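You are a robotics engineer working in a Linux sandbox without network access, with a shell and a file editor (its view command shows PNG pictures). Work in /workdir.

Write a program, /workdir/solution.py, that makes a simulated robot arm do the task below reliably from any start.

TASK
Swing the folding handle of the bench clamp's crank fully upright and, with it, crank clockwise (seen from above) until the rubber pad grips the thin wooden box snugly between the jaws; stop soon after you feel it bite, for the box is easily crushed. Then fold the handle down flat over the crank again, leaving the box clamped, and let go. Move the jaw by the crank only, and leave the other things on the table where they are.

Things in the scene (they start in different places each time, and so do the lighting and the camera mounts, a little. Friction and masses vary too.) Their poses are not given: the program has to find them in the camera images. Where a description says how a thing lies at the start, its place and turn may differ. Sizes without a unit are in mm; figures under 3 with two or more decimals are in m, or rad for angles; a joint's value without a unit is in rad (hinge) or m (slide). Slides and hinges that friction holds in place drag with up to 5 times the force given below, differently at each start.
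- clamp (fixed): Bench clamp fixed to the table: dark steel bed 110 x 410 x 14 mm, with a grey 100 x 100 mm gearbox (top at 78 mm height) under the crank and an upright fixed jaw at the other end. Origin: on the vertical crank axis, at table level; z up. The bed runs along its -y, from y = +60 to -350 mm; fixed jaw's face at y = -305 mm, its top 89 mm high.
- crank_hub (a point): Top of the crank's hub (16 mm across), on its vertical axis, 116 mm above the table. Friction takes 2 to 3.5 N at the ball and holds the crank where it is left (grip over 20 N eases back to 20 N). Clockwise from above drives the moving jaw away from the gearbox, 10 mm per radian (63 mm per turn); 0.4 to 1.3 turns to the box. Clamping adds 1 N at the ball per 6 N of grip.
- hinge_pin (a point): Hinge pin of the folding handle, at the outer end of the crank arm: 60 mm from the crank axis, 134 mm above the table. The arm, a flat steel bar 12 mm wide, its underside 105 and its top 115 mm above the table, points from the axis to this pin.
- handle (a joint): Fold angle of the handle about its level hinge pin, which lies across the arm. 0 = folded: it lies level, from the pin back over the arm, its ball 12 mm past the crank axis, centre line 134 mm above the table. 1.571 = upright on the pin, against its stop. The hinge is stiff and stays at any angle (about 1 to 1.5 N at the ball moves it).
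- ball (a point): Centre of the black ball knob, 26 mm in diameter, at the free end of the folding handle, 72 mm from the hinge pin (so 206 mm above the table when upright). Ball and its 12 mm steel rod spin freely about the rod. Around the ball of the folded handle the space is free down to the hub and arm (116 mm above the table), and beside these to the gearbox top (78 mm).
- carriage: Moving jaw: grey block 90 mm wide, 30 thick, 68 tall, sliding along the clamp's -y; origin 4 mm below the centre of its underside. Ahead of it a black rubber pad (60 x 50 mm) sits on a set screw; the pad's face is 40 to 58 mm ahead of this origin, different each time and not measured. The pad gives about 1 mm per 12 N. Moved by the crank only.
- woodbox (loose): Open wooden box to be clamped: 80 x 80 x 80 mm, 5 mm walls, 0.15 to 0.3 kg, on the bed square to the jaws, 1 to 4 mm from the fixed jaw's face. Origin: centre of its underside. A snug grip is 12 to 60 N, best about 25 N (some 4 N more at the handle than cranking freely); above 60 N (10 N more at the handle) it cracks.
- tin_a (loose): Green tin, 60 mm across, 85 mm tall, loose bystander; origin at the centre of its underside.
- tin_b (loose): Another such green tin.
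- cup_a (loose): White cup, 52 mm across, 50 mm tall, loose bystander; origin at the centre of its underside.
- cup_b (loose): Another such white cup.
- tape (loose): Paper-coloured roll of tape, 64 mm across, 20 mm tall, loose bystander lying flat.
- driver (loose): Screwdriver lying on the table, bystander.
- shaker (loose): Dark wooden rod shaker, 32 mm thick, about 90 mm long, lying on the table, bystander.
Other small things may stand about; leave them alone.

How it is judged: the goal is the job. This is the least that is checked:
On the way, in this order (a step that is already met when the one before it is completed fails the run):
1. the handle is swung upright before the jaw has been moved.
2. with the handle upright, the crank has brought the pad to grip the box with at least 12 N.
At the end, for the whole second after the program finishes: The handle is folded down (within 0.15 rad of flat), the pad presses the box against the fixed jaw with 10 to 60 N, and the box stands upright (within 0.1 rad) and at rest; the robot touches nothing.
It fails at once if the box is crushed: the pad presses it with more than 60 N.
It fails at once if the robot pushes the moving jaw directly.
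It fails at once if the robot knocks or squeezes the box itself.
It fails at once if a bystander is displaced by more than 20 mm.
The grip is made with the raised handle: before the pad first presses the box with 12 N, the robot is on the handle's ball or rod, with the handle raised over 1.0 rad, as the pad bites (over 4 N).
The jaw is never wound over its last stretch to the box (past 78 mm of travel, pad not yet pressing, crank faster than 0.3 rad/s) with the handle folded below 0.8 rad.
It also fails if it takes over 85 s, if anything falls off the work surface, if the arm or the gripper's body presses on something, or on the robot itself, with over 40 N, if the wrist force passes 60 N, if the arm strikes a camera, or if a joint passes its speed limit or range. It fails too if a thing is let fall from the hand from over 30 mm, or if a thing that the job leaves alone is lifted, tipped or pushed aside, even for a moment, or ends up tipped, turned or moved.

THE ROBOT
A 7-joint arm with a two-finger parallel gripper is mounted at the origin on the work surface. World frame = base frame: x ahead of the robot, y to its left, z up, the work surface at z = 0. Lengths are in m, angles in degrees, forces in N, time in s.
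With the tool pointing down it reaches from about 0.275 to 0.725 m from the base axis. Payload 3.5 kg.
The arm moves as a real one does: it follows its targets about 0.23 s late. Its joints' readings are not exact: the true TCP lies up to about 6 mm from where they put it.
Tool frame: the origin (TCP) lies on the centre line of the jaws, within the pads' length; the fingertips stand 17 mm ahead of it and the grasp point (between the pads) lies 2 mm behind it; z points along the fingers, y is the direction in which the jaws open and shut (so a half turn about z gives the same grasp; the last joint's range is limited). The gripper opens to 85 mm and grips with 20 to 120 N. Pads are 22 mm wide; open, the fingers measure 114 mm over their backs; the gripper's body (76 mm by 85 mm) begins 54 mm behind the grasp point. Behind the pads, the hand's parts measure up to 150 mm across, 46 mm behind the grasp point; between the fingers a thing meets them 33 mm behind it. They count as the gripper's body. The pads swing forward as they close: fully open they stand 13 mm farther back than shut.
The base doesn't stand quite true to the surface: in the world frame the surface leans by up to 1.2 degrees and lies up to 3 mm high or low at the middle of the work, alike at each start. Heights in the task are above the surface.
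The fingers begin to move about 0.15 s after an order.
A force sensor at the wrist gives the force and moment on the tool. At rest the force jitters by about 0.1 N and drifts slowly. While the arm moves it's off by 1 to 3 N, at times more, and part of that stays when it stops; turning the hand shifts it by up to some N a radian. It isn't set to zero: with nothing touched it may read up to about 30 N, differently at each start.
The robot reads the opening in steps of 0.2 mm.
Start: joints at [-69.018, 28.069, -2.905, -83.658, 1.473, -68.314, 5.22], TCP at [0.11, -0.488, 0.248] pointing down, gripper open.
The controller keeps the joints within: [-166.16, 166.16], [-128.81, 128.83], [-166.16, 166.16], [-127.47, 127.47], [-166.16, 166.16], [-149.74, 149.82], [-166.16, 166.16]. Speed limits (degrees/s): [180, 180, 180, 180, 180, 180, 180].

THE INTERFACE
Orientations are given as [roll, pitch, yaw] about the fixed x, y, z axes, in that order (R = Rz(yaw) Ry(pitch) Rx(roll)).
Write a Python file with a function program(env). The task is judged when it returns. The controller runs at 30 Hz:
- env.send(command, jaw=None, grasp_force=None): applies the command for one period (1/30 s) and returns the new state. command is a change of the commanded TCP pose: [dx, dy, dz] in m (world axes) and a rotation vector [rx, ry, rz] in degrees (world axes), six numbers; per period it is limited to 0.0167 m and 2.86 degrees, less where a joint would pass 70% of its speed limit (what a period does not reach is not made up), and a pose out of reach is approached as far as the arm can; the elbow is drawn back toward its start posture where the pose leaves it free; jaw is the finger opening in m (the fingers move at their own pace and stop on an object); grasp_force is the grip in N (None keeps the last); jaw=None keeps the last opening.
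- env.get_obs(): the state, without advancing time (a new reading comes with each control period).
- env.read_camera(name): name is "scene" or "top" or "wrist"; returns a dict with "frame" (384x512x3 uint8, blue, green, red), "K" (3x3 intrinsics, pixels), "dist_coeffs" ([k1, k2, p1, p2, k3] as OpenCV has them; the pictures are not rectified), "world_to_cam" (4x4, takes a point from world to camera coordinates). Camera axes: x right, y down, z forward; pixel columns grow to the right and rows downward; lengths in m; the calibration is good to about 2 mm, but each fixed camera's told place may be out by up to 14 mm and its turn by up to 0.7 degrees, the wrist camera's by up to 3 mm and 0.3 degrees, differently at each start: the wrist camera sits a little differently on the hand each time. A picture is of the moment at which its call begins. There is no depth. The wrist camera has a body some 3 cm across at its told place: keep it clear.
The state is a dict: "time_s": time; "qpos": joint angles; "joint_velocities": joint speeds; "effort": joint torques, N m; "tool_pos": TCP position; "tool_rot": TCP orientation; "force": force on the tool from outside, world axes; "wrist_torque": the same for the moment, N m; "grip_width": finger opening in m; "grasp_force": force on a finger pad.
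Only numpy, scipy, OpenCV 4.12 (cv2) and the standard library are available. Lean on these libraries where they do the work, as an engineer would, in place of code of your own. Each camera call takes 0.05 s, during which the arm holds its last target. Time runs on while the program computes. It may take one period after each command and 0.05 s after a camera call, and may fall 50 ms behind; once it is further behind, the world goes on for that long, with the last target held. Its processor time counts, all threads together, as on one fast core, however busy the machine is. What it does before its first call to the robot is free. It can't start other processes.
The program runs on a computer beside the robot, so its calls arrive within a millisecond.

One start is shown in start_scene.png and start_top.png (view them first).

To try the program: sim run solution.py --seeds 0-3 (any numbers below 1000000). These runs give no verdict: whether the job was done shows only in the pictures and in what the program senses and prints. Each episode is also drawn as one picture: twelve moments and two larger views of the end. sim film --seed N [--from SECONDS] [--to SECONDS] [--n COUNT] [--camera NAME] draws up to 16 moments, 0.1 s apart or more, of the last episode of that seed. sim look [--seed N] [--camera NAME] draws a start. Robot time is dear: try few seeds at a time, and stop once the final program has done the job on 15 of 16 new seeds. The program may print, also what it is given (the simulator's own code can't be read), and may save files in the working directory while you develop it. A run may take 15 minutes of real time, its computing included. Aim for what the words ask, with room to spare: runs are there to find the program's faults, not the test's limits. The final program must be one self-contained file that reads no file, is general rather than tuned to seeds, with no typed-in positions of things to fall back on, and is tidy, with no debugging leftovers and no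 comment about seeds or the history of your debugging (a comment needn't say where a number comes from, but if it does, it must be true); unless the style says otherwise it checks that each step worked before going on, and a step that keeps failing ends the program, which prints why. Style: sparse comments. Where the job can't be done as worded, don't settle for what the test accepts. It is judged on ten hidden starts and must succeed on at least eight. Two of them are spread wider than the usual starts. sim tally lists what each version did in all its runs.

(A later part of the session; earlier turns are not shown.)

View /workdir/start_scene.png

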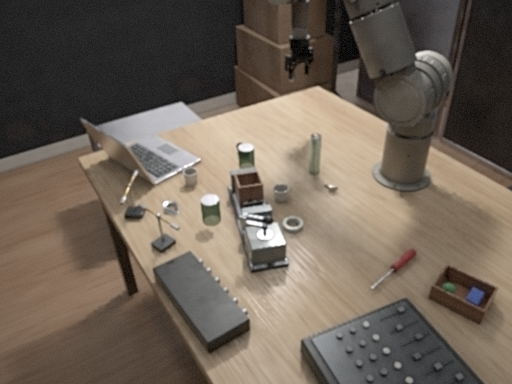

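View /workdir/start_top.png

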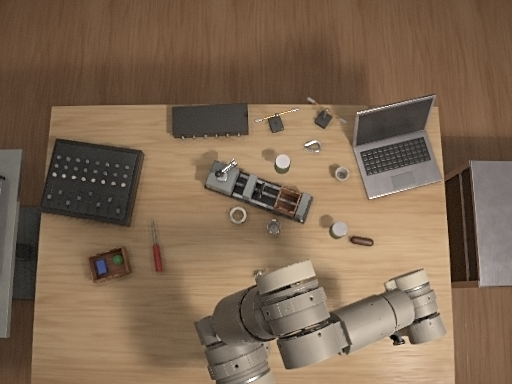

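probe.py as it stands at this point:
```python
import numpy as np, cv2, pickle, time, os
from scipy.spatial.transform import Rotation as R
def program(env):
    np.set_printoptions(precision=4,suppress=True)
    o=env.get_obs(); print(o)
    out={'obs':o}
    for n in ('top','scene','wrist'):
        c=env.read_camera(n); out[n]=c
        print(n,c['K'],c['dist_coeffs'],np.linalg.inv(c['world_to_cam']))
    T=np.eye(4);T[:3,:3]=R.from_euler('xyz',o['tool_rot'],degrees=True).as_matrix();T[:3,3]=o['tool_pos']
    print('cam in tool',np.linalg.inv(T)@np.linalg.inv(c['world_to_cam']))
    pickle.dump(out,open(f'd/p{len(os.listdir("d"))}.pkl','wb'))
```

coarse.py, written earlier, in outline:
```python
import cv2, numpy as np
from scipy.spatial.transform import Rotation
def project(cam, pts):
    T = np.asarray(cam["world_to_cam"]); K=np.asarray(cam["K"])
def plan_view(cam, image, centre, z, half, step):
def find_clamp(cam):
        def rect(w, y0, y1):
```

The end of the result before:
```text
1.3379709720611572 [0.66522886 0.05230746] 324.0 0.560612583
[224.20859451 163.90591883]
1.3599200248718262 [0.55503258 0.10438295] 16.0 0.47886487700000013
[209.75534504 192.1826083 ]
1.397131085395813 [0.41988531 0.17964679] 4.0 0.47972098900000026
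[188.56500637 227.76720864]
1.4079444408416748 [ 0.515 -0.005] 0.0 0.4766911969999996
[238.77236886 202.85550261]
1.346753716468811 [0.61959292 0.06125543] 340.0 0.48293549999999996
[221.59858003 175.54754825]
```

```bash
cd /workdir; (sed '/^if __name__/,$d' coarse.py; cat <<'E'
import pickle, os
DT=1/30
class Arm:
    def __init__(s, env):
        s.env=env; s.obs=env.get_obs(); s.pos=np.array(s.obs['tool_pos']); s.rot=s.meas_rot(); s.log=[]; s.tag=''
    def meas_rot(s): return Rotation.from_euler('xyz',s.obs['tool_rot'],degrees=True)
    def step(s,pos=None,rot=None,jaw=None,f=None):
        pos=s.pos if pos is None else np.array(pos); rot=s.rot if rot is None else rot
        s.obs=s.env.send(np.r_[pos-s.pos,(rot*s.rot.inv()).as_rotvec(degrees=True)],jaw=jaw,grasp_force=f)
        s.pos,s.rot=pos,rot; s.log.append(dict(s.obs,cmd=pos,tag=s.tag))
    def wait(s,t,**k):
        for _ in range(round(t/DT)): s.step(**k)
    def move(s,pos,yaw,v=0.25):
        rot=Rotation.from_euler('xyz',[np.pi,0,yaw]); p0,r0=s.pos,s.rot; w=(rot*r0.inv()).as_rotvec()
        n=int(max(np.linalg.norm(pos-p0)/v,np.linalg.norm(w)/0.9,0.4)*1.57/DT)
        for i in range(1,n+1):
            a=0.5-0.5*np.cos(np.pi*i/n); s.step(p0+a*(pos-p0),Rotation.from_rotvec(a*w)*r0)
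def program(env):
    np.set_printoptions(precision=4,suppress=True)
    arm=Arm(env); top=env.read_camera('top'); sc,p,yaw=find_clamp(top); print(sc,p,yaw)
    out={'top':top,'scene':env.read_camera('scene'),'p':p,'yaw':yaw,'views':[]}
    arm.move(np.array([0.35,-0.35,0.33]),-0.7)
    for z,y,off in ((0.30,0,0.075),(0.21,0,0.06),(0.21,-0.9,0.06),(0.21,0.9,0.06),(0.19,0.9,0.0)):
        c,s=np.cos(y),np.sin(y)
        arm.move(np.array([p[0]-off*c,p[1]-off*s,z]),y); arm.wait(0.6)
        print(arm.obs['tool_pos']-arm.pos,arm.obs['tool_rot'],arm.obs['force'])
        out['views'].append((env.read_camera('wrist'),arm.obs))
    arm.move(np.array([p[0]+0.06,p[1],0.22]),0.9); arm.wait(1); arm.tag='circ'
    for a in np.arange(0,2*np.pi*1.1,0.03/0.06*DT):
        arm.step([p[0]+0.06*np.cos(a),p[1]-0.06*np.sin(a),0.22])
    arm.tag='end'; arm.wait(1.5,jaw=0.026)
    out['views'].append((env.read_camera('wrist'),arm.obs))
    out['log']=arm.log
    pickle.dump(out,open(f'd/v_{p[0]:.3f}_{p[1]:.3f}.pkl','wb'))
E
) > probe.py; sim run probe.py --seeds 0-2; ls d
```

```text
seed 0: ran (32.73 s, 0.47 s of it while the program computed)
  peaks (forces smoothed over 0.04 s; joint_speed as a share of its limit): {'wrist_N': 1.29, 'joint_speed': 0.43}
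  printed:
    1.3379709720611572 [0.6652 0.0523] 5.654866776461628
    [-0.0003 -0.0033  0.0023] [179.9059  -0.3894  -0.0815] [  2.4331  14.492  -30.4676]
    [-0.0012 -0.0031  0.0021] [179.91    -0.2876  -0.0529] [  2.2438  14.7734 -30.2845]
    [ 0.0002 -0.0026  0.002 ] [179.9707  -0.3842 -51.6142] [  6.7319  18.0404 -30.3959]
    [-0.0003 -0.003   0.0023] [179.922   -0.3835  51.4919] [  2.9059   9.1352 -30.2898]
    [-0.0003 -0.0036  0.0026] [179.8776  -0.3588  51.4574] [  2.6739   9.0255 -30.4866]
seed 1: ran (32.74 s, 0.44 s of it while the program computed)
  peaks (forces smoothed over 0.04 s; joint_speed as a share of its limit): {'wrist_N': 1.25, 'joint_speed': 0.3}
  printed:
    1.3392407894134521 [0.55   0.1094] 0.2792526803190927
    [-0.0003 -0.0033  0.0023] [179.9114  -0.388   -0.0924] [  3.8311 -12.0001  -7.8026]
    [-0.0013 -0.0033  0.002 ] [179.9001  -0.2811  -0.0618] [  3.9164 -11.9132  -7.9747]
    [ 0.0003 -0.0023  0.0022] [179.9808  -0.3784 -51.6081] [  3.8663 -15.8423  -7.5733]
    [-0.0001 -0.003   0.0022] [179.9058  -0.409   51.4942] [ 1.1513 -9.7453 -7.6271]
    [-0.0003 -0.0033  0.0025] [179.8937  -0.3696  51.4836] [ 1.1431 -9.5989 -7.8232]
seed 2: ran (33.28 s, 0.45 s of it while the program computed)
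  peaks (forces smoothed over 0.04 s; joint_speed as a share of its limit): {'wrist_N': 1.24, 'joint_speed': 0.3}
  printed:
    1.3989061117172241 [0.435 0.21 ] 0.0
    [-0.0002 -0.0033  0.0023] [179.908   -0.3989  -0.0901] [ -0.982   -5.1822 -25.8986]
    [-0.001  -0.0034  0.0022] [179.8944  -0.3251  -0.0615] [ -1.0954  -4.8496 -26.0618]
    [-0.0006 -0.0025  0.0015] [179.876   -0.347  -51.6252] [ -0.6219  -6.3211 -26.1169]
    [-0.0001 -0.0029  0.0022] [179.9112  -0.4215  51.4956] [ -2.3626  -4.7331 -26.0067]
    [-0.0003 -0.0032  0.0025] [179.9     -0.381   51.5047] [ -2.496   -4.5852 -26.0013]
seed 0 drawn, picture: /workdir/pics/film_4_0.png
seed 1 drawn, picture: /workdir/pics/film_4_1.png
seed 2 drawn, picture: /workdir/pics/film_4_2.png
3 run
p0.pkl
v_0.435_0.210.pkl
v_0.550_0.109.pkl
v_0.665_0.052.pkl
```

```bash
cd /workdir; python3 -c "import matplotlib" ; cat > plot.py <<'E'
import cv2,numpy as np
def plot(series,t=None,w=1400,h=260,title=''):
    im=np.full((h,w,3),255,np.uint8); Y=np.array(series,float); 
    if t is None: t=np.arange(Y.shape[1])
    t=np.array(t,float); lo,hi=Y.min(),Y.max()+1e-9
    def st(r):
        s=10**np.floor(np.log10(r/4)); 
        return s*(5 if r/s>25 else 2 if r/s>10 else 1)
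    X=lambda a:50+(a-t.min())/(np.ptp(t))*(w-60); V=lambda a:h-20-(a-lo)/(hi-lo)*(h-35)
    s=st(hi-lo)
    for g in np.arange(np.ceil(lo/s)*s,hi,s):
        cv2.line(im,(50,int(V(g))),(w,int(V(g))),(220,220,220));cv2.putText(im,f'{g:.3g}',(2,int(V(g))+4),0,.4,(0,0,0))
    s=st(np.ptp(t)/2)
    for g in np.arange(np.ceil(t.min()/s)*s,t.max(),s):
        cv2.line(im,(int(X(g)),0),(int(X(g)),h-20),(220,220,220));cv2.putText(im,f'{g:.3g}',(int(X(g))-8,h-5),0,.4,(0,0,0))
    for y,c in zip(Y,[(0,0,255),(0,150,0),(255,0,0),(0,0,0),(200,0,200),(0,160,200),(150,150,0)]):
        cv2.polylines(im,[np.c_[X(t),V(y)].astype(np.int32)],False,c,1,cv2.LINE_AA)
    cv2.putText(im,title,(60,12),0,.45,(0,0,0)); return im
E
python3 -c "
import pickle,glob,cv2,numpy as np
from plot import plot
D=[pickle.load(open(f,'rb')) for f in sorted(glob.glob('d/v_*'))]
cv2.imwrite('m.png',np.vstack([np.hstack([d['views'][i][0]['frame'] for i in (0,1,2,4)]) for d in D]))
P=[]
for d in D:
    L=d['log'];t=[l['time_s'] for l in L];F=np.array([l['force'] for l in L]);k=[i for i,l in enumerate(L) if l['tag']=='circ'][0]-25
    P.append(plot((F[k:]-F[k:k+20].mean(0)).T,t[k:],h=220))
M=np.array([l['wrist_torque'] for l in L]);P.append(plot((M[k:]-M[k:k+20].mean(0)).T,t[k:],h=200))
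P.append(plot((F-F[0]).T,t))
P.append(plot(1000*np.array([l['tool_pos']-l['cmd'] for l in L])[k:].T,t[k:]))
cv2.imwrite('p.png',np.vstack(P))
"
```

View /workdir/m.png

View /workdir/p.png

```text
Traceback (most recent call last):
  File "<string>", line 1, in <module>
    import matplotlib
ModuleNotFoundError: No module named 'matplotlib'
```

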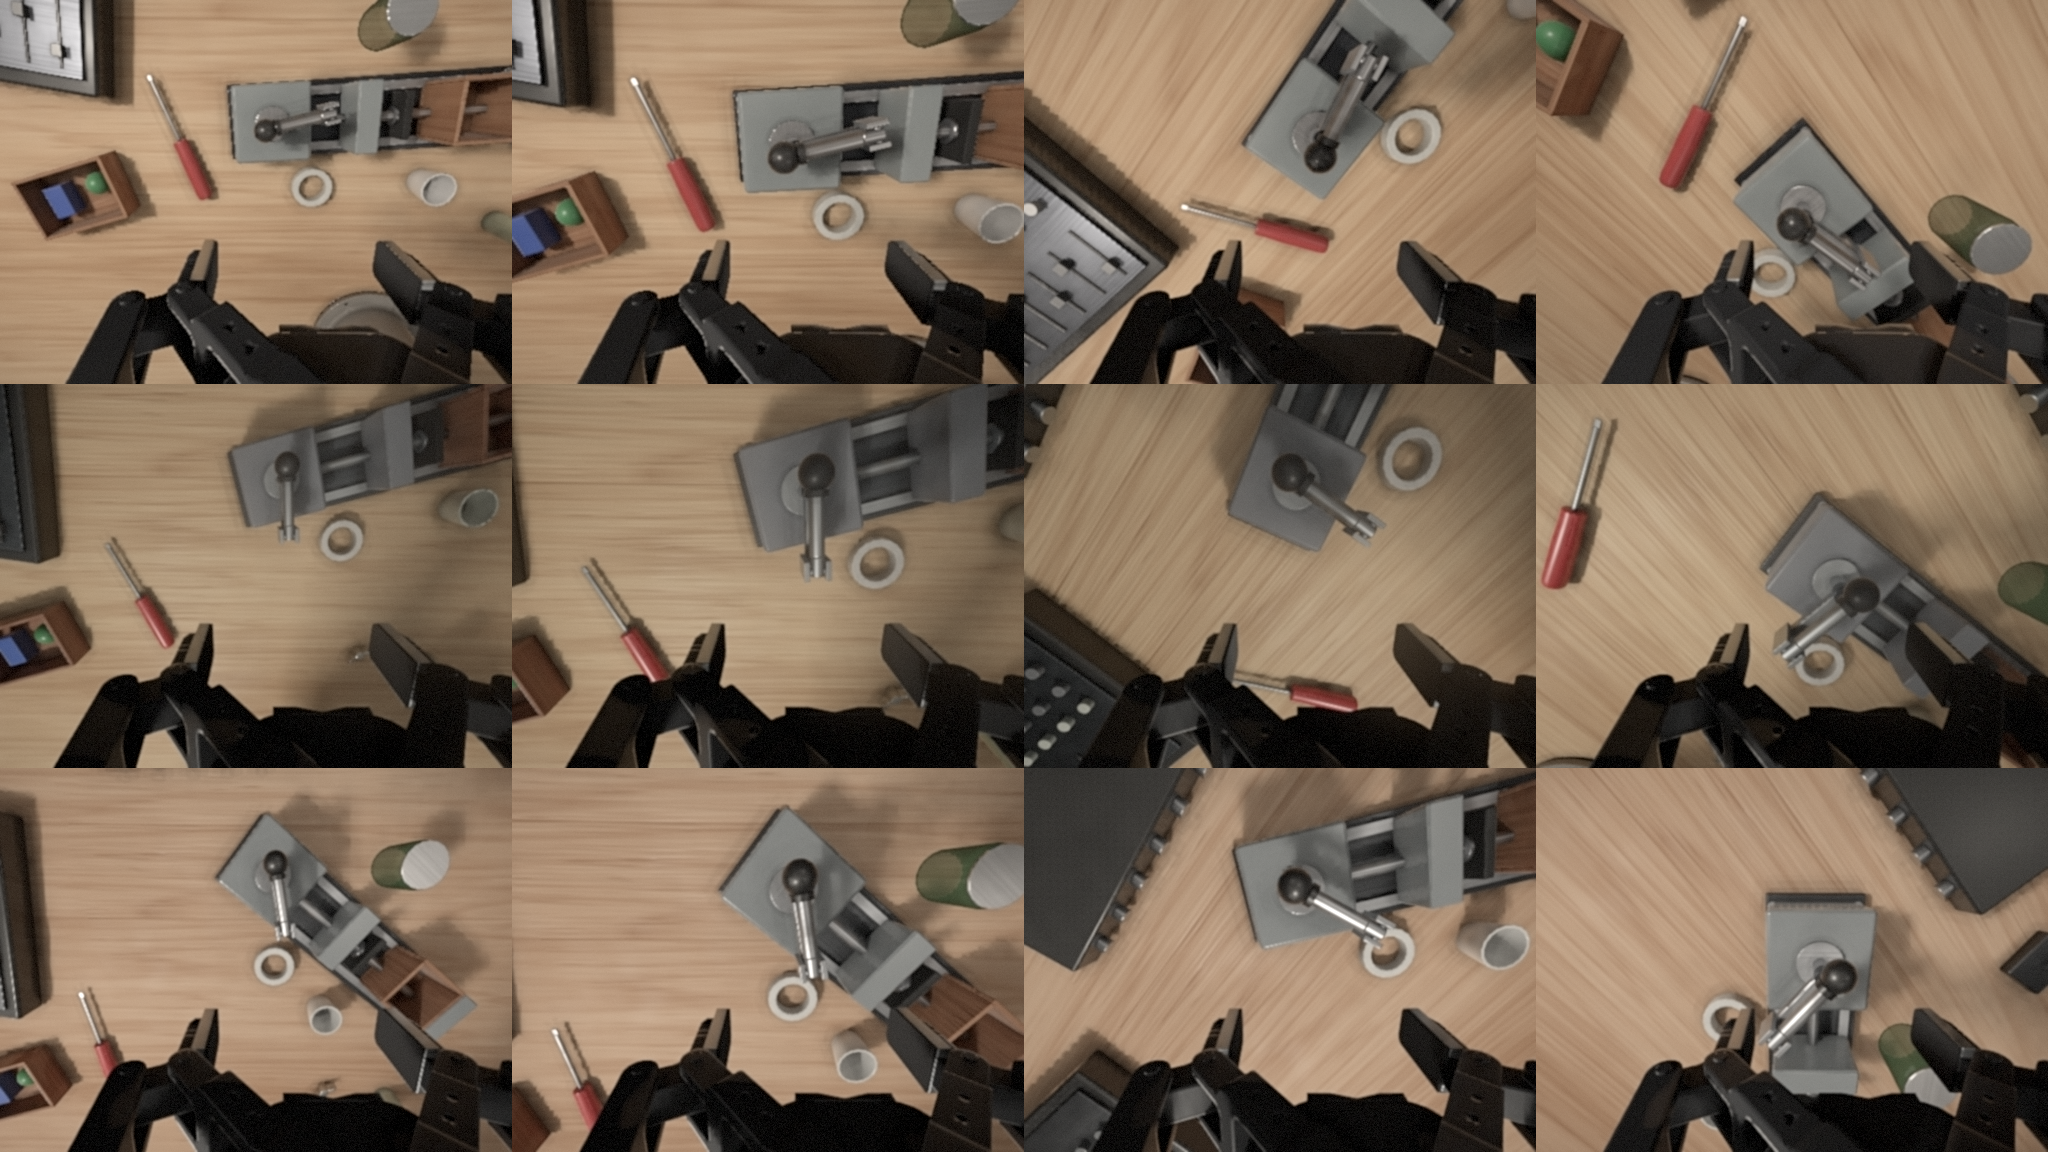

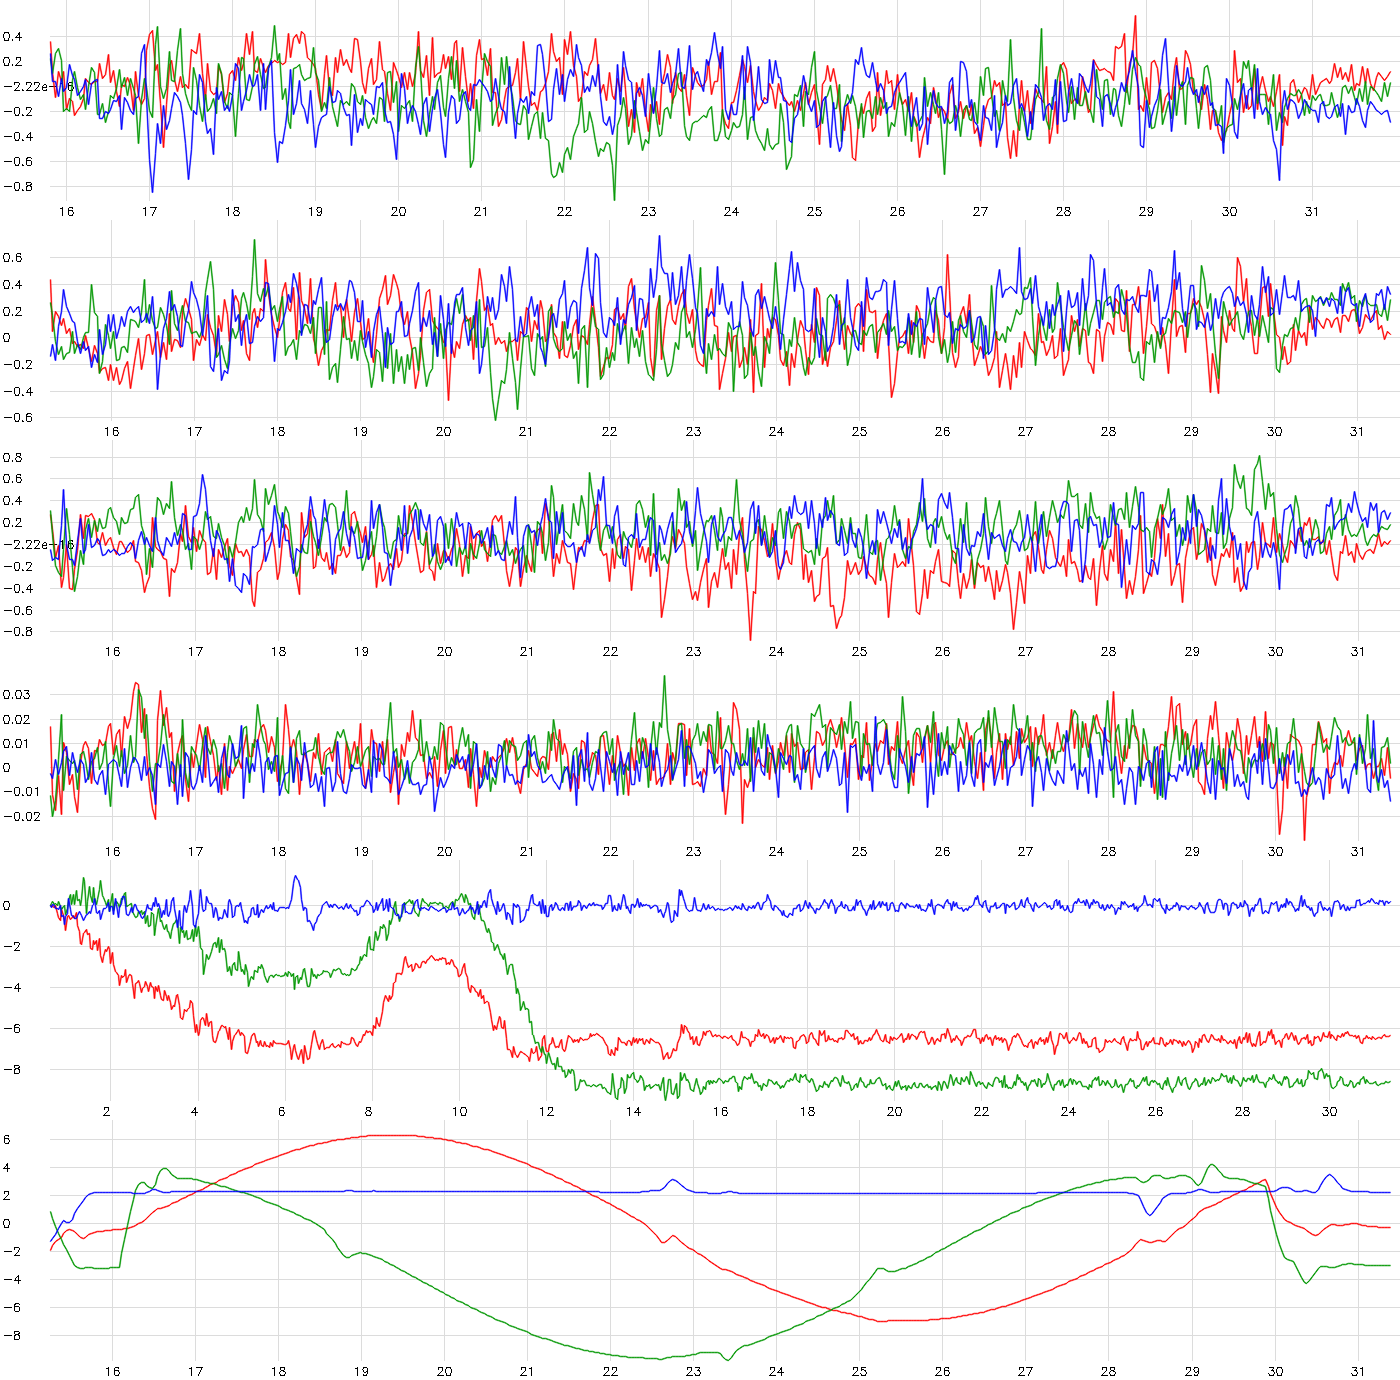

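```bash
cd /workdir; cat > fine.py <<'E'
from coarse import *
from scipy import ndimage, optimize
BALL_R=0.013; PIN_Z=0.134
def eye(cam): return np.linalg.inv(cam["world_to_cam"])[:3,3]
def grey(cam): return np.log(cv2.cvtColor(cam["frame"],cv2.COLOR_BGR2GRAY).astype(np.float32)+15)
def sample(cam,image,pts):
    uv=project(cam,pts)
    return ndimage.map_coordinates(image,[uv[...,1],uv[...,0]],order=1,mode="nearest")
def unit(v): return v/np.linalg.norm(v,axis=-1,keepdims=True)
def across(cam,point):
    w=unit(point-eye(cam)); a=unit(np.cross(w,[1,0,0])); return a,np.cross(w,a)

def find_ball(cam, guess, reach):
    image=grey(cam); a,b=across(cam,guess)
    t=np.linspace(0,2*np.pi,36,endpoint=False); spokes=np.outer(np.cos(t),a)+np.outer(np.sin(t),b)
    s=np.arange(-reach,reach+1e-6,0.0012)
    c=guess+s[:,None,None]*a+s[None,:,None]*b; c=c.reshape(-1,1,3)
    step=sample(cam,image,c+(BALL_R+0.002)*spokes[::2])-sample(cam,image,c+(BALL_R-0.002)*spokes[::2])
    score=np.clip(step,-0.4,0.4).mean(1)
    centre=c[score.argmax(),0]
    r=np.arange(-0.003,0.00301,0.0001)+BALL_R
    for _ in range(2):
        slope=ndimage.gaussian_filter1d(sample(cam,np.exp(image),centre+r[:,None,None]*spokes),4,axis=0,order=1)
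        edge=r[slope.argmax(0)]
        fit=optimize.least_squares(lambda p:p[0]*np.cos(t)+p[1]*np.sin(t)+p[2]-edge*1000,[0,0,13],loss="cauchy",f_scale=0.3)
        centre=centre+(fit.x[0]*a+fit.x[1]*b)/1000
    return centre,score.max(),fit.x[2],np.mean(abs(fit.fun)<0.6)
def on_plane(cam,p,z):
    e=eye(cam); return e+(p-e)*(z-e[2])/(p[2]-e[2])
if __name__=='__main__':
    import pickle,glob,time
    np.set_printoptions(precision=4,suppress=True)
    rows=[]
    for f in sorted(glob.glob('d/v_*')):
        d=pickle.load(open(f,'rb')); row=[]
        for cam,o in d['views'][:5]:
            t=time.time();c,*q=find_ball(cam,np.r_[d['p'],PIN_Z],0.045); c=on_plane(cam,c,PIN_Z); print(c,np.array(q),c[:2]-d['p'],time.time()-t)
            v=plan_view(cam,cam['frame'],c,PIN_Z,0.1,0.0005); cv2.circle(v,(200,200),26,(0,255,0)); row.append(v)
        rows.append(np.hstack(row))
    cv2.imwrite('m.png',np.vstack(rows))
E
python3 fine.py
```

View /workdir/m.png

```text
[0.4133 0.214  0.134 ] [ 0.3736 12.0677  0.8056] [-0.0217  0.004 ] 0.031441450119018555
[0.413  0.2136 0.134 ] [ 0.3882 12.2205  0.8333] [-0.022   0.0036] 0.02894139289855957
[0.4127 0.2159 0.134 ] [ 0.3873 12.0854  0.7778] [-0.0223  0.0059] 0.028482675552368164
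[0.4155 0.2123 0.134 ] [ 0.3844 12.3599  0.8889] [-0.0195  0.0023] 0.02584528923034668
[0.4153 0.212  0.134 ] [ 0.3488 12.4838  0.6389] [-0.0197  0.002 ] 0.029548168182373047
[0.5781 0.0917 0.134 ] [ 0.323  12.6532  0.6944] [ 0.028  -0.0177] 0.03269505500793457
[0.5781 0.091  0.134 ] [ 0.3448 12.7068  0.8889] [ 0.028  -0.0184] 0.02789163589477539
[0.5788 0.0921 0.134 ] [ 0.352  13.0178  0.9167] [ 0.0288 -0.0172] 0.027877092361450195
[0.5779 0.0891 0.134 ] [ 0.3383 12.6938  0.8333] [ 0.0279 -0.0203] 0.028148651123046875
[0.5768 0.0877 0.134 ] [ 0.3158 12.4718  0.9167] [ 0.0267 -0.0216] 0.025202274322509766
[0.6797 0.0464 0.134 ] [ 0.3944 12.2874  0.9444] [ 0.0144 -0.0059] 0.027653217315673828
[0.6792 0.0454 0.134 ] [ 0.3901 12.7574  0.8889] [ 0.0139 -0.0069] 0.025697946548461914
[0.6775 0.048  0.134 ] [ 0.3893 12.891   0.8611] [ 0.0123 -0.0043] 0.027536392211914062
[0.6819 0.0447 0.134 ] [ 0.3901 12.4292  0.75  ] [ 0.0167 -0.0076] 0.028365135192871094
[0.6797 0.0428 0.134 ] [ 0.3361 12.7578  0.75  ] [ 0.0145 -0.0096] 0.028082847595214844
```

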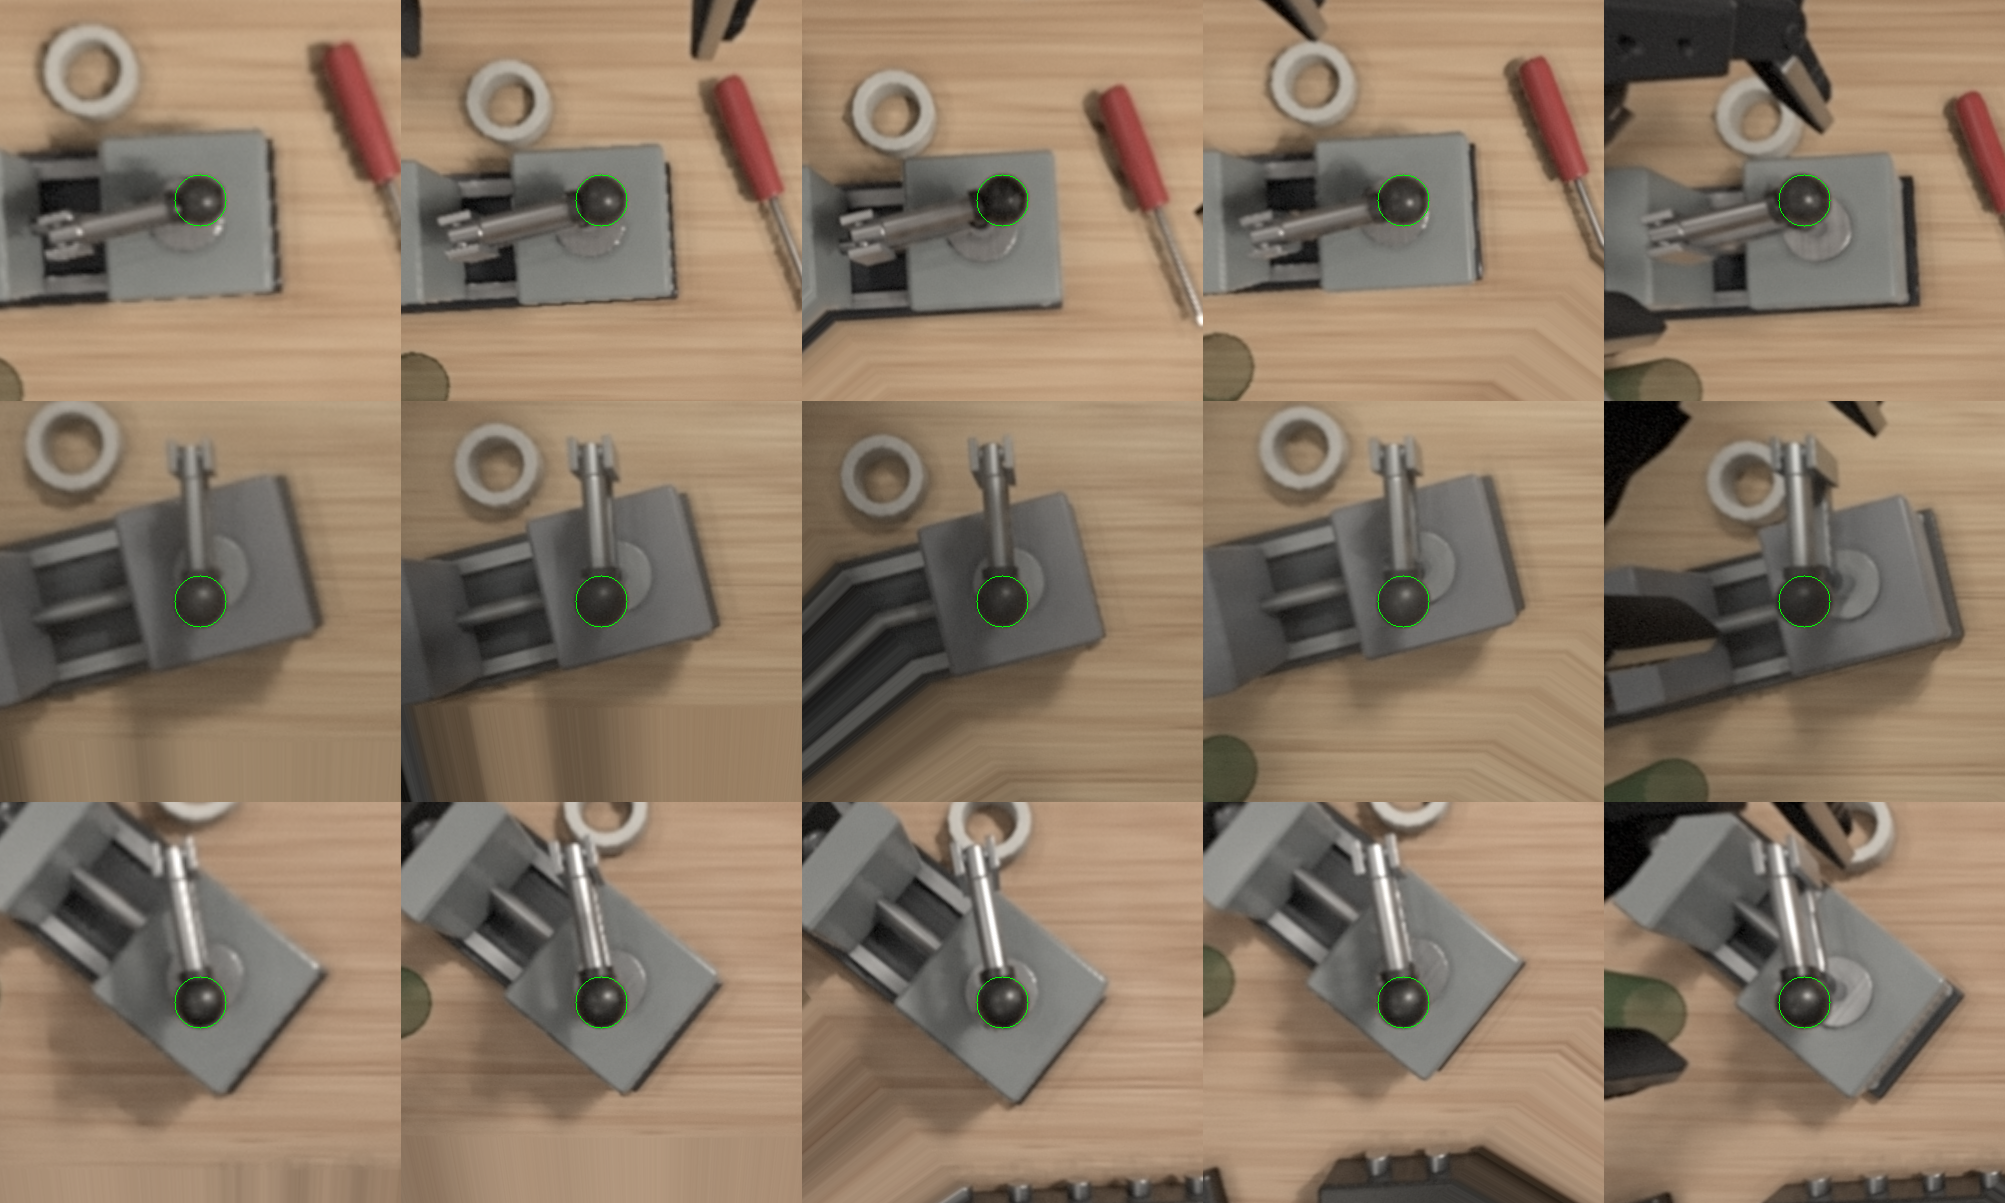

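```bash
cd /workdir; sed -i '/^if __name__/,$d' fine.py; cat >> fine.py <<'E'
def streaks(cam, image, ball, angles):
    u=np.stack([np.cos(angles),np.sin(angles),0*angles],-1)[:,None,None]
    v=np.cross([0,0,1],u)
    r=np.arange(0.021,0.0581,0.001)[:,None,None]; w=np.arange(-0.008,0.00801,0.0005)[:,None]
    strip=sample(cam,image,ball+r*u+w*v)
    return np.diff(strip,axis=2)
def find_arm(cam, ball, dbg=False):
    image=grey(cam); ball=on_plane(cam,ball,PIN_Z)
    angles=np.radians(np.arange(0,360,2.0))
    g=streaks(cam,image,ball,angles)
    score=np.abs(np.median(g,axis=1)).mean(1)
    k=score.argmax(); far=np.cos(angles-angles[k])<0.9
    fine=angles[k]+np.radians(np.arange(-8,8.01,0.2))
    g=streaks(cam,image,ball,fine)
    w=np.hanning(g.shape[2]+2)[1:-1]**0.5
    coh=(g.mean(1)**2@w)/((g**2).mean(1)@w)
    return np.degrees([angles[k],fine[coh.argmax()]]),score[k],score[far].max(),coh.max()
if __name__=='__main__':
    import pickle,glob,time
    np.set_printoptions(precision=4,suppress=True)
    for f in sorted(glob.glob('d/v_*')):
        d=pickle.load(open(f,'rb'))
        for cam,o in d['views'][:5]:
            c,*q=find_ball(cam,np.r_[d['p'],PIN_Z],0.045); t=time.time();print(*find_arm(cam,c),time.time()-t)
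        A=[];b=[]
        for cam,o in d['views'][:5]:
            c,*q=find_ball(cam,np.r_[d['p'],PIN_Z],0.045); R=Rotation.from_euler('xyz',o['tool_rot'],degrees=True).as_matrix()
            for n in across(cam,c): A.append(np.r_[n,-(n@R)[:2]]); b.append(n@c)
        A=np.array(A);x=np.linalg.lstsq(A,b)[0]; print(x,(A@x-b)*1000)
E
python3 fine.py
```

```text
[284.  283.8] 0.0380437 0.013629392 0.8671337084739522 0.04629826545715332
[284.  283.8] 0.045517154 0.016314566 0.8842324216742217 0.03445792198181152
[280.  284.8] 0.028003428 0.011980236 0.7604883960706126 0.03409743309020996
[284.  283.6] 0.046953924 0.014100656 0.8569854059924509 0.034548044204711914
[282.  283.2] 0.04992331 0.016235761 0.9426351375812309 0.035211801528930664
[ 0.4157  0.2153  0.1352  0.0023 -0.0016] [ 0.3214  0.0025  0.0367 -0.1497 -0.2149 -0.0147 -0.1024  0.0572 -0.0364
  0.1051]
[180.  182.8] 0.030530386 0.019594599 0.9099995023859756 0.03670692443847656
[182.  183.6] 0.046508424 0.03109765 0.8607862237763166 0.04064488410949707
[184.  183.8] 0.03614469 0.029427554 0.7899402557488624 0.03745627403259277
[182. 183.] 0.037700683 0.02714318 0.8861711284993856 0.03861522674560547
[184.  183.4] 0.04512535 0.042414222 0.9038498922611007 0.03806471824645996
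[0.5787 0.0908 0.1402 0.0013 0.0014] [ 0.2518  0.0573 -0.0446  0.2158 -0.0392 -0.1867 -0.2633 -0.0557  0.0996
 -0.0307]
[190.  190.6] 0.050707184 0.007323548 0.9485531845423928 0.037545204162597656
[190.  190.6] 0.06736333 0.011486426 0.9353527853542839 0.035541534423828125
[192.  190.8] 0.07041377 0.011871874 0.9753353915227164 0.03377723693847656
[190.  190.6] 0.06474507 0.008163057 0.9778527380745904 0.03486514091491699
[190.  190.2] 0.053947568 0.03715604 0.9083398771698333 0.03428244590759277
[ 0.6802  0.0483  0.1434  0.0012 -0.0014] [ 0.3866  0.1401 -0.2179  0.0994 -0.0277 -0.1612 -0.3818  0.1153  0.2483
 -0.1932]
```

```bash
cd /workdir; cat > solution.py <<'E'
"""Raises the bench clamp's folding handle, cranks until the box is snug, and folds it again."""
import cv2
import numpy as np
from scipy import ndimage, optimize
from scipy.spatial.transform import Rotation

DT = 1 / 30
UP = np.array([0.0, 0.0, 1.0])

BALL_R = 0.013
PIN_Z = 0.134
CRANK_R = 0.060
HANDLE_R = 0.072

JAW_CLEAR = 0.050
GRIP_N = 40
YIELD = 0.0003          # m/s per N with which the hand gives way across its path
OVERLOAD_N = 35
STOP_N = 5.0            # rise in drag that marks a stop of the handle's hinge
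UPRIGHT_N = 3.0         # outward push that keeps the handle on its stop
SNUG_N = 4.0            # rise in drag at a snug grip


class Failure(Exception):
    pass


def unit(v):
    return v / np.linalg.norm(v)


def heading(angle):
    return np.stack([np.cos(angle), np.sin(angle), np.zeros_like(angle)], -1)


# ---------------------------------------------------------------- vision

def project(cam, points):
    pose, k = np.asarray(cam["world_to_cam"]), np.asarray(cam["K"])
    k1, k2, p1, p2, k3 = cam["dist_coeffs"]
    x, y, z = np.moveaxis(points @ pose[:3, :3].T + pose[:3, 3], -1, 0)
    x, y = x / z, y / z
    r2 = x * x + y * y
    radial = 1 + r2 * (k1 + r2 * (k2 + r2 * k3))
    u = x * radial + 2 * p1 * x * y + p2 * (r2 + 2 * x * x)
    v = y * radial + 2 * p2 * x * y + p1 * (r2 + 2 * y * y)
    return k[0, 0] * u + k[0, 2], k[1, 1] * v + k[1, 2]


def sample(cam, image, points):
    u, v = project(cam, points)
    return ndimage.map_coordinates(image, [v, u], output=float, order=1, mode="nearest")


def brightness(cam):
    return cv2.cvtColor(cam["frame"], cv2.COLOR_BGR2GRAY) + 15.0


def eye(cam):
    return np.linalg.inv(cam["world_to_cam"])[:3, 3]


def across_sight(cam, point):
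    sight = unit(point - eye(cam))
    side = unit(np.cross(sight, [1, 0, 0]))
    return np.array([side, np.cross(sight, side)])


def at_height(cam, point, z):
    origin = eye(cam)
    return origin + (point - origin) * (z - origin[2]) / (point[2] - origin[2])


def find_clamp(cam):
    """Rough place of the crank's hub: the end of a grey bar on wood that holds a brown box."""
    step, middle = 0.005, -0.145
    x, y = np.meshgrid(np.arange(0.0, 1.0, step), np.arange(-0.65, 0.65, step), indexing="ij")
    plane = np.stack([x, y, np.full_like(x, 0.06)], -1)
    blue, green, red = (sample(cam, cam["frame"][..., c], plane) for c in range(3))
    warmth, light = (red - blue) / (red + 10), red + green + blue
    table = (abs(x - 0.5) < 0.2) & (abs(y) < 0.3)
    grey = np.clip((0.8 - warmth / np.median(warmth[table])) / 0.3, 0, 1)
    brown = np.clip((0.8 - light / np.median(light[table])) / 0.3, 0, 1) * (1 - grey)
    grey, brown = grey.astype(np.float32), brown.astype(np.float32)

    kx, ky = np.mgrid[-50:51, -50:51] * step
    matches = []
    for yaw in np.radians(np.arange(0, 360, 4)):
        cos, sin = np.cos(yaw), np.sin(yaw)
        side, along = abs(cos * kx + sin * ky), cos * ky - sin * kx + middle

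        def patch(half_width, low, high):
            return (side < half_width) & (along > low) & (along < high)

        body = patch(0.052, -0.215, 0.055) | patch(0.05, -0.345, -0.31)
        rim = patch(0.085, -0.385, 0.09) & ~patch(0.062, -0.36, 0.065)
        box = patch(0.038, -0.30, -0.225)
        score = (cv2.filter2D(grey, -1, body / body.sum() - rim / rim.sum())
                 + cv2.filter2D(brown, -1, 0.6 * box / box.sum()))
        cell = np.unravel_index(score.argmax(), score.shape)
        matches.append((score[cell], x[cell] + middle * sin, y[cell] - middle * cos))
    score, hub_x, hub_y = max(matches)
    if score < 0.8:
        raise Failure("the clamp is not to be seen from above")
    return np.array([hub_x, hub_y, PIN_Z])


def find_ball(cam, guess, reach):
    """A point, at the guess's height, on the line of sight through the black ball's centre."""
    image, axes = brightness(cam), across_sight(cam, guess)
    circle = heading(np.linspace(0, 2 * np.pi, 36, endpoint=False))[:, :2]
    spokes = circle @ axes
    places = guess + np.mgrid[-reach:reach:0.0012, -reach:reach:0.0012].reshape(2, -1).T @ axes
    inside, outside = (sample(cam, image, places[:, None] + radius * spokes[::2])
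                       for radius in (BALL_R - 0.002, BALL_R + 0.002))
    contrast = np.clip(np.log(outside / inside), -0.4, 0.4).mean(1)
    centre = places[contrast.argmax()]

    radii = BALL_R + np.linspace(-0.003, 0.003, 61)
    for _ in range(2):
        profiles = sample(cam, image, centre + radii[:, None, None] * spokes)
        edge = radii[ndimage.gaussian_filter1d(profiles, 4, axis=0, order=1).argmax(0)]
        fit = optimize.least_squares(lambda p: circle @ p[:2] + p[2] - 1000 * edge,
                                     [0, 0, 1000 * BALL_R], loss="cauchy", f_scale=0.3)
        centre = centre + fit.x[:2] @ axes / 1000
    if contrast.max() < 0.15 or np.mean(abs(fit.fun) < 0.8) < 0.45:
        raise Failure("the handle's ball is not to be seen")
    return at_height(cam, centre, guess[2])


def find_rod(cam, ball, expected=None):
    """Heading from the ball to the hinge pin: past a dark collar, along the rod's streaks."""
    image = np.log(brightness(cam))

    def strips(angles, near, far, half_width):
        along = heading(angles)[:, None, None]
        r, w = np.mgrid[near:far:0.001, -half_width:half_width + 1e-4:0.0005][..., None]
        return sample(cam, image, ball + r * along + w * np.cross(UP, along))

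    if expected is None:
        angles = np.radians(np.arange(0, 360, 2))
        inner, outer = (np.median(np.diff(strips(angles, near, far, 0.008)), axis=1)
                        for near, far in ((0.021, 0.035), (0.040, 0.058)))
        collar = strips(angles, 0.014, 0.017, 0.005).mean((1, 2))
        score = (inner * outer).sum(1) * np.clip(np.median(collar) - collar, 0.02, None)
        expected = angles[score.argmax()]
    angles = expected + np.radians(np.arange(-8, 8.1, 0.2))
    slopes = np.diff(strips(angles, 0.021, 0.059, 0.008))
    straightness = (slopes.mean(1) ** 2).sum(1) / (slopes ** 2).mean(1).sum(1)
    if straightness.max() < 0.5:
        raise Failure("the handle's rod is not to be seen")
    return angles[straightness.argmax()]


def triangulate(sightings):
    """The ball's centre, solved together with the wrist camera's sideways mounting error."""
    rows, values = [], []
    for cam, point, hand in sightings:
        for normal in across_sight(cam, point):
            rows.append(np.r_[normal, -hand.inv().apply(normal)[:2]])
            values.append(normal @ point)
    solution = np.linalg.lstsq(rows, values, rcond=None)[0]
    if abs(np.dot(rows, solution) - values).max() > 0.002 or abs(solution[2] - PIN_Z) > 0.02:
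        raise Failure("the views of the ball disagree")
    return solution[:3]


# ---------------------------------------------------------------- motion

class Arm:
    """Keeps the commanded pose, so that targets can be given in absolute terms."""

    def __init__(self, env):
        self.env = env
        self.obs = env.get_obs()
        self.bias = np.zeros(3)
        self.adopt_pose()

    @property
    def place(self):
        return np.array(self.obs["tool_pos"])

    @property
    def force(self):
        return self.obs["force"] - self.bias

    def adopt_pose(self):
        self.target = self.place
        self.rotation = Rotation.from_euler("xyz", self.obs["tool_rot"], degrees=True)

    def step(self, target=None, rotation=None, jaw=None):
        target = self.target if target is None else target
        rotation = self.rotation if rotation is None else rotation
        turn = (rotation * self.rotation.inv()).as_rotvec(degrees=True)
        self.obs = self.env.send(np.r_[target - self.target, turn], jaw=jaw, grasp_force=GRIP_N)
        self.target, self.rotation = target, rotation

    def wait(self, seconds, jaw=None):
        for _ in range(round(seconds / DT)):
            self.step(jaw=jaw)

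    def move(self, target, yaw=None, speed=0.2):
        start, first = self.target, self.rotation
        last = first if yaw is None else Rotation.from_euler("xyz", [np.pi, 0, yaw])
        turn = (last * first.inv()).as_rotvec()
        seconds = max(np.linalg.norm(target - start) / speed, np.linalg.norm(turn) / 0.85, 0.4)
        for phase in np.linspace(0, np.pi, round(seconds / DT) + 1)[1:]:
            share = (1 - np.cos(phase)) / 2
            self.step(start + share * (target - start), Rotation.from_rotvec(share * turn) * first)

    def tare(self):
        readings = []
        for _ in range(10):
            self.step()
            readings.append(self.obs["force"])
        self.bias = np.mean(readings, axis=0)

    def look(self):
        self.wait(0.6)
        self.adopt_pose()
        return self.env.read_camera("wrist")


class Arc:
    """Carries the held ball round a pivot, from `first` towards `second`.

    The pivot gives way to forces across the path, and so settles on the real one.
    """

    def __init__(self, arm, first, second, radius, angle=0.0):
        self.arm, self.first, self.second, self.radius = arm, first, second, radius
        self.ordered = angle
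        self.pivot = arm.target - radius * self.spoke(angle)
        self.angles, self.drags = [angle], [0.0]

    def spoke(self, angle):
        return np.cos(angle) * self.first + np.sin(angle) * self.second

    @property
    def angle(self):
        return self.angles[-1]

    @property
    def drag(self):
        return np.mean(self.drags[-4:])

    def drag_between(self, low, high):
        angles = np.array(self.angles)
        return np.median(np.array(self.drags)[(angles >= low) & (angles <= high)])

    def advance(self, speed, outward=0.0):
        arm = self.arm
        if np.linalg.norm(arm.force) > OVERLOAD_N:
            raise Failure("the handle is jammed")
        if arm.obs["grip_width"] < 1.6 * BALL_R:
            raise Failure("the ball slipped out of the fingers")
        offset, tangent = arm.place - self.pivot, self.spoke(self.ordered + np.pi / 2)
        angle = self.ordered + np.arctan2(offset @ tangent, offset @ self.spoke(self.ordered))
        tangent = self.spoke(angle + np.pi / 2)
        drag = -arm.force @ tangent
        self.angles.append(angle)
        self.drags.append(drag)
        self.pivot = self.pivot + YIELD * DT * (arm.force + drag * tangent + outward * self.spoke(angle))
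        self.ordered += speed * DT / self.radius
        arm.step(self.pivot + self.radius * self.spoke(self.ordered))


def grasp_yaw(direction, place):
    """The yaw nearest mid-range that puts the jaws on either side of the crank's arm."""
    ahead = np.arctan2(place[1], place[0])
    return ahead + (np.arctan2(direction[1], direction[0]) - ahead + np.pi / 2) % np.pi - np.pi / 2


# ---------------------------------------------------------------- the job

def locate_handle(arm):
    """Returns the ball's centre and the direction to the pin, with the hand ready above them."""
    hub = find_clamp(arm.env.read_camera("top"))
    ahead = np.arctan2(hub[1], hub[0])
    over_hub = hub - 0.07 * heading(ahead) - 0.024 * heading(ahead + np.pi / 2)
    arm.move(np.r_[(arm.target[:2] + over_hub[:2]) * 0.55, 0.36], ahead / 2 - 0.6, speed=0.28)
    arm.move(over_hub + 0.10 * UP, ahead, speed=0.28)
    cam = arm.look()
    ball = find_ball(cam, hub, 0.05)
    rod = find_rod(cam, ball)
    sightings = [(cam, ball, arm.rotation)]

    yaw = grasp_yaw(heading(rod), ball)
    for view_yaw in (yaw - np.copysign(1.4, yaw - ahead), yaw):
        arm.move(ball + 0.06 * UP, view_yaw)
        cam = arm.look()
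        sightings.append((cam, find_ball(cam, ball, 0.015), arm.rotation))
    ball = triangulate(sightings)
    rods = [find_rod(cam, at_height(cam, point, ball[2]), rod) for cam, point, _ in sightings]
    print("ball", ball, "rods", np.degrees(rods))
    return ball, heading(np.median(rods))


def close_on_ball(arm):
    """Shuts the jaws slowly, letting the hand centre itself on the ball."""
    arm.tare()
    across = arm.rotation.apply([0, 1, 0])
    for jaw in np.r_[np.linspace(0.034, 0.023, 40), np.zeros(18)]:
        arm.step(arm.target + 2 * YIELD * DT * (arm.force @ across) * across, jaw=jaw)
    if abs(arm.obs["grip_width"] - 2 * BALL_R) > 0.004:
        raise Failure("the fingers did not close on the ball")


def swing_handle(arm, first, second):
    """Swings the held handle through its quarter turn until it meets its stop."""
    arc = Arc(arm, first, second, HANDLE_R)
    while arc.angle < 1.3:
        arc.advance(min(0.025, 0.005 + 0.15 * arc.ordered))
    free = arc.drag_between(0.8, 1.3)
    while arc.drag < free + STOP_N:
        if arc.angle > 1.75:
            raise Failure("the handle's stop was not felt")
        arc.advance(np.clip(0.09 * (1.57 - arc.ordered), 0.004, 0.025))
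    print("stop at", arc.angle, "free", free)
    if arc.angle < 1.45:
        raise Failure("the handle stuck short of its stop")
    for _ in range(15):
        arc.advance(YIELD * (UPRIGHT_N - arc.drag))
    return arc


def crank_to_box(arm, direction):
    """Cranks clockwise until snug; returns the arm's direction and the drag of the free crank."""
    arc = Arc(arm, direction, np.cross(direction, UP), CRANK_R)
    while arc.angle < 1.5:
        arc.advance(min(0.025, 0.005 + 0.15 * arc.ordered), UPRIGHT_N)
    while True:
        free = arc.drag_between(max(arc.angle - 2.0, 0.5), arc.angle - 0.4)
        rise = arc.drag - free
        if rise > SNUG_N:
            break
        if arc.angle > 3.2 * np.pi:
            raise Failure("the pad never bit")
        arc.advance(np.interp(rise, [0.7, 2.5], [0.025, 0.006]), UPRIGHT_N)
    print("bite at", arc.angle, "free", free)
    for _ in range(15):
        arc.advance(0.0, UPRIGHT_N)
    for _ in range(45):
        arc.advance(-2 * YIELD * arc.drag)
    return arc.spoke(arc.angle), free


def program(env):
    arm = Arm(env)
    try:
        ball, direction = locate_handle(arm)
        arm.step(jaw=JAW_CLEAR)
        arm.move(ball + 0.035 * UP, grasp_yaw(direction, ball))
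        arm.move(ball - 0.002 * UP, speed=0.05)
        arm.wait(0.4, jaw=0.034)
        close_on_ball(arm)
        swing_handle(arm, -direction, UP)
        direction, free = crank_to_box(arm, direction)
        arm.wait(0.6, jaw=JAW_CLEAR)
        arm.move(arm.target, grasp_yaw(direction, ball))
        arm.wait(0.4, jaw=0.034)
        close_on_ball(arm)
        swing_handle(arm, UP, -direction)
    except Failure as failure:
        print("Stopped:", failure)
    arm.wait(0.6, jaw=JAW_CLEAR)
    arm.move(arm.target + 0.08 * UP, speed=0.1)
    arm.wait(0.3)
E
cat > wrap.txt <<'E'

import pickle, os, sys
_program = program
class _Env:
    def __init__(s, env): s.e=env; s.log=[]; s.cams=[]; s.c=np.zeros(3)
    def get_obs(s): return s.e.get_obs()
    def read_camera(s,n):
        c=s.e.read_camera(n); s.cams.append((n,c,s.e.get_obs())); return c
    def send(s,c,**k):
        o=s.e.send(c,**k); s.c=s.c+c[:3]; f=sys._getframe(1); names=[]; arc=None
        while f:
            names.append(f.f_code.co_name)
            if f.f_code.co_name=='step': arm=f.f_locals['self']
            if f.f_code.co_name=='advance': arc=f.f_locals['self']
            f=f.f_back
        d=dict(o,cmd=arm.target,F=o['force']-arm.bias,stack=names)
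        if arc: d.update(angle=arc.angle,drag=arc.drags[-1],spoke=arc.spoke(arc.angle),normal=np.cross(arc.first,arc.second),pivot=arc.pivot)
        s.log.append(d); return o
def program(env):
    np.set_printoptions(precision=4,suppress=True)
    e=_Env(env)
    try: _program(e)
    finally:
        n='d/r_%d.pkl'%(abs(e.log[0]['effort'][0]*1e6+e.log[0]['force'][0]*1e4)%1e5)
        e.read_camera('wrist'); print(n); pickle.dump({'log':e.log,'cams':e.cams},open(n,'wb'))
E
cat > show.py <<'E'
import pickle,sys,cv2,numpy as np
from plot import plot
P=[]
for f in sys.argv[1:]:
    L=pickle.load(open(f'd/r_{f}.pkl','rb'))['log']
    k=[i for i,l in enumerate(L) if 'close_on_ball' in l['stack']][0]; L=L[k+10:]
    t=[l['time_s'] for l in L]
    S=np.array([[l['drag'],l['F']@l['spoke'],l['F']@l['normal']] if 'angle' in l else l['F'] for l in L])
    P.append(plot(S.T,t,w=1800,h=330,title=f+' drag(r) radial(g) normal(b); xyz outside arcs'))
    if len(sys.argv)==2:
        P.append(plot([[l.get('angle',0) for l in L]],t,w=1800,h=160,title='angle'))
        pv=[];p0=None
        for l in L:
            if 'pivot' not in l: p0=None; pv.append(np.zeros(3)); continue
            if p0 is None or np.linalg.norm(l['pivot']-p0)>0.03: p0=l['pivot']
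            pv.append(1000*(l['pivot']-p0))
        P.append(plot(np.array(pv).T,t,w=1800,title='pivot shift'))
        P.append(plot(np.array([[l['grip_width']*1000,l['grasp_force']] for l in L]).T,t,w=1800,h=200,title='grip'))
        P.append(plot(np.array([1000*(l['tool_pos']-l['cmd']) for l in L]).T,t,w=1800,title='lag'))
cv2.imwrite('p.png',np.vstack(P))
E
python3 - <<'E'
import pickle,glob,numpy as np,solution as S
for f in sorted(glob.glob('d/v_*')):
    d=pickle.load(open(f,'rb')); h=S.find_clamp(d['top']); print(h)
    for cam,o in d['views'][:5]:
        b=S.find_ball(cam,h,0.05); print(b,np.degrees(S.find_rod(cam,b)))
E
cat solution.py wrap.txt > dev.py; sim run dev.py --seeds 1
```

```text
[0.435 0.21  0.134]
[0.41328393 0.21400672 0.134     ] 282.2
[0.41304494 0.21360196 0.134     ] 283.2
[0.41266305 0.21592557 0.134     ] 285.6
[0.41551024 0.21227249 0.134     ] 283.40000000000003
[0.415306   0.21195704 0.134     ] 283.2
[0.55003258 0.10938295 0.134     ]
[0.57803351 0.09168569 0.134     ] 181.8
[0.57808746 0.0909872  0.134     ] 183.8
[0.57887778 0.09217146 0.134     ] 184.20000000000002
[0.57787915 0.08911172 0.134     ] 183.4
[0.57675452 0.08772993 0.134     ] 184.60000000000002
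[0.66522886 0.05230746 0.134     ]
[0.67967706 0.04642836 0.134     ] 190.60000000000002
[0.67911851 0.04539552 0.134     ] 190.60000000000002
[0.67749537 0.04803491 0.134     ] 190.8
[0.68193384 0.04470927 0.134     ] 190.60000000000002
[0.67974082 0.04273176 0.134     ] 235.0
seed 1: ran (47.93 s, 0.55 s of it while the program computed)
  peaks (forces smoothed over 0.04 s; joint_speed as a share of its limit): {'wrist_N': 13.89, 'joint_speed': 0.37}
  printed:
    ball [0.5785 0.0902 0.1394] rods [183.6 185.2 184.2]
    stop at 1.6223676669746896 free 5.908483040177678
    bite at 3.592948340486886 free 3.451892768337272
    stop at 1.6254518949137657 free 5.958310017059749
    d/r_69700.pkl
seed 1 drawn, picture: /workdir/pics/film_5_1.png
1 run
```

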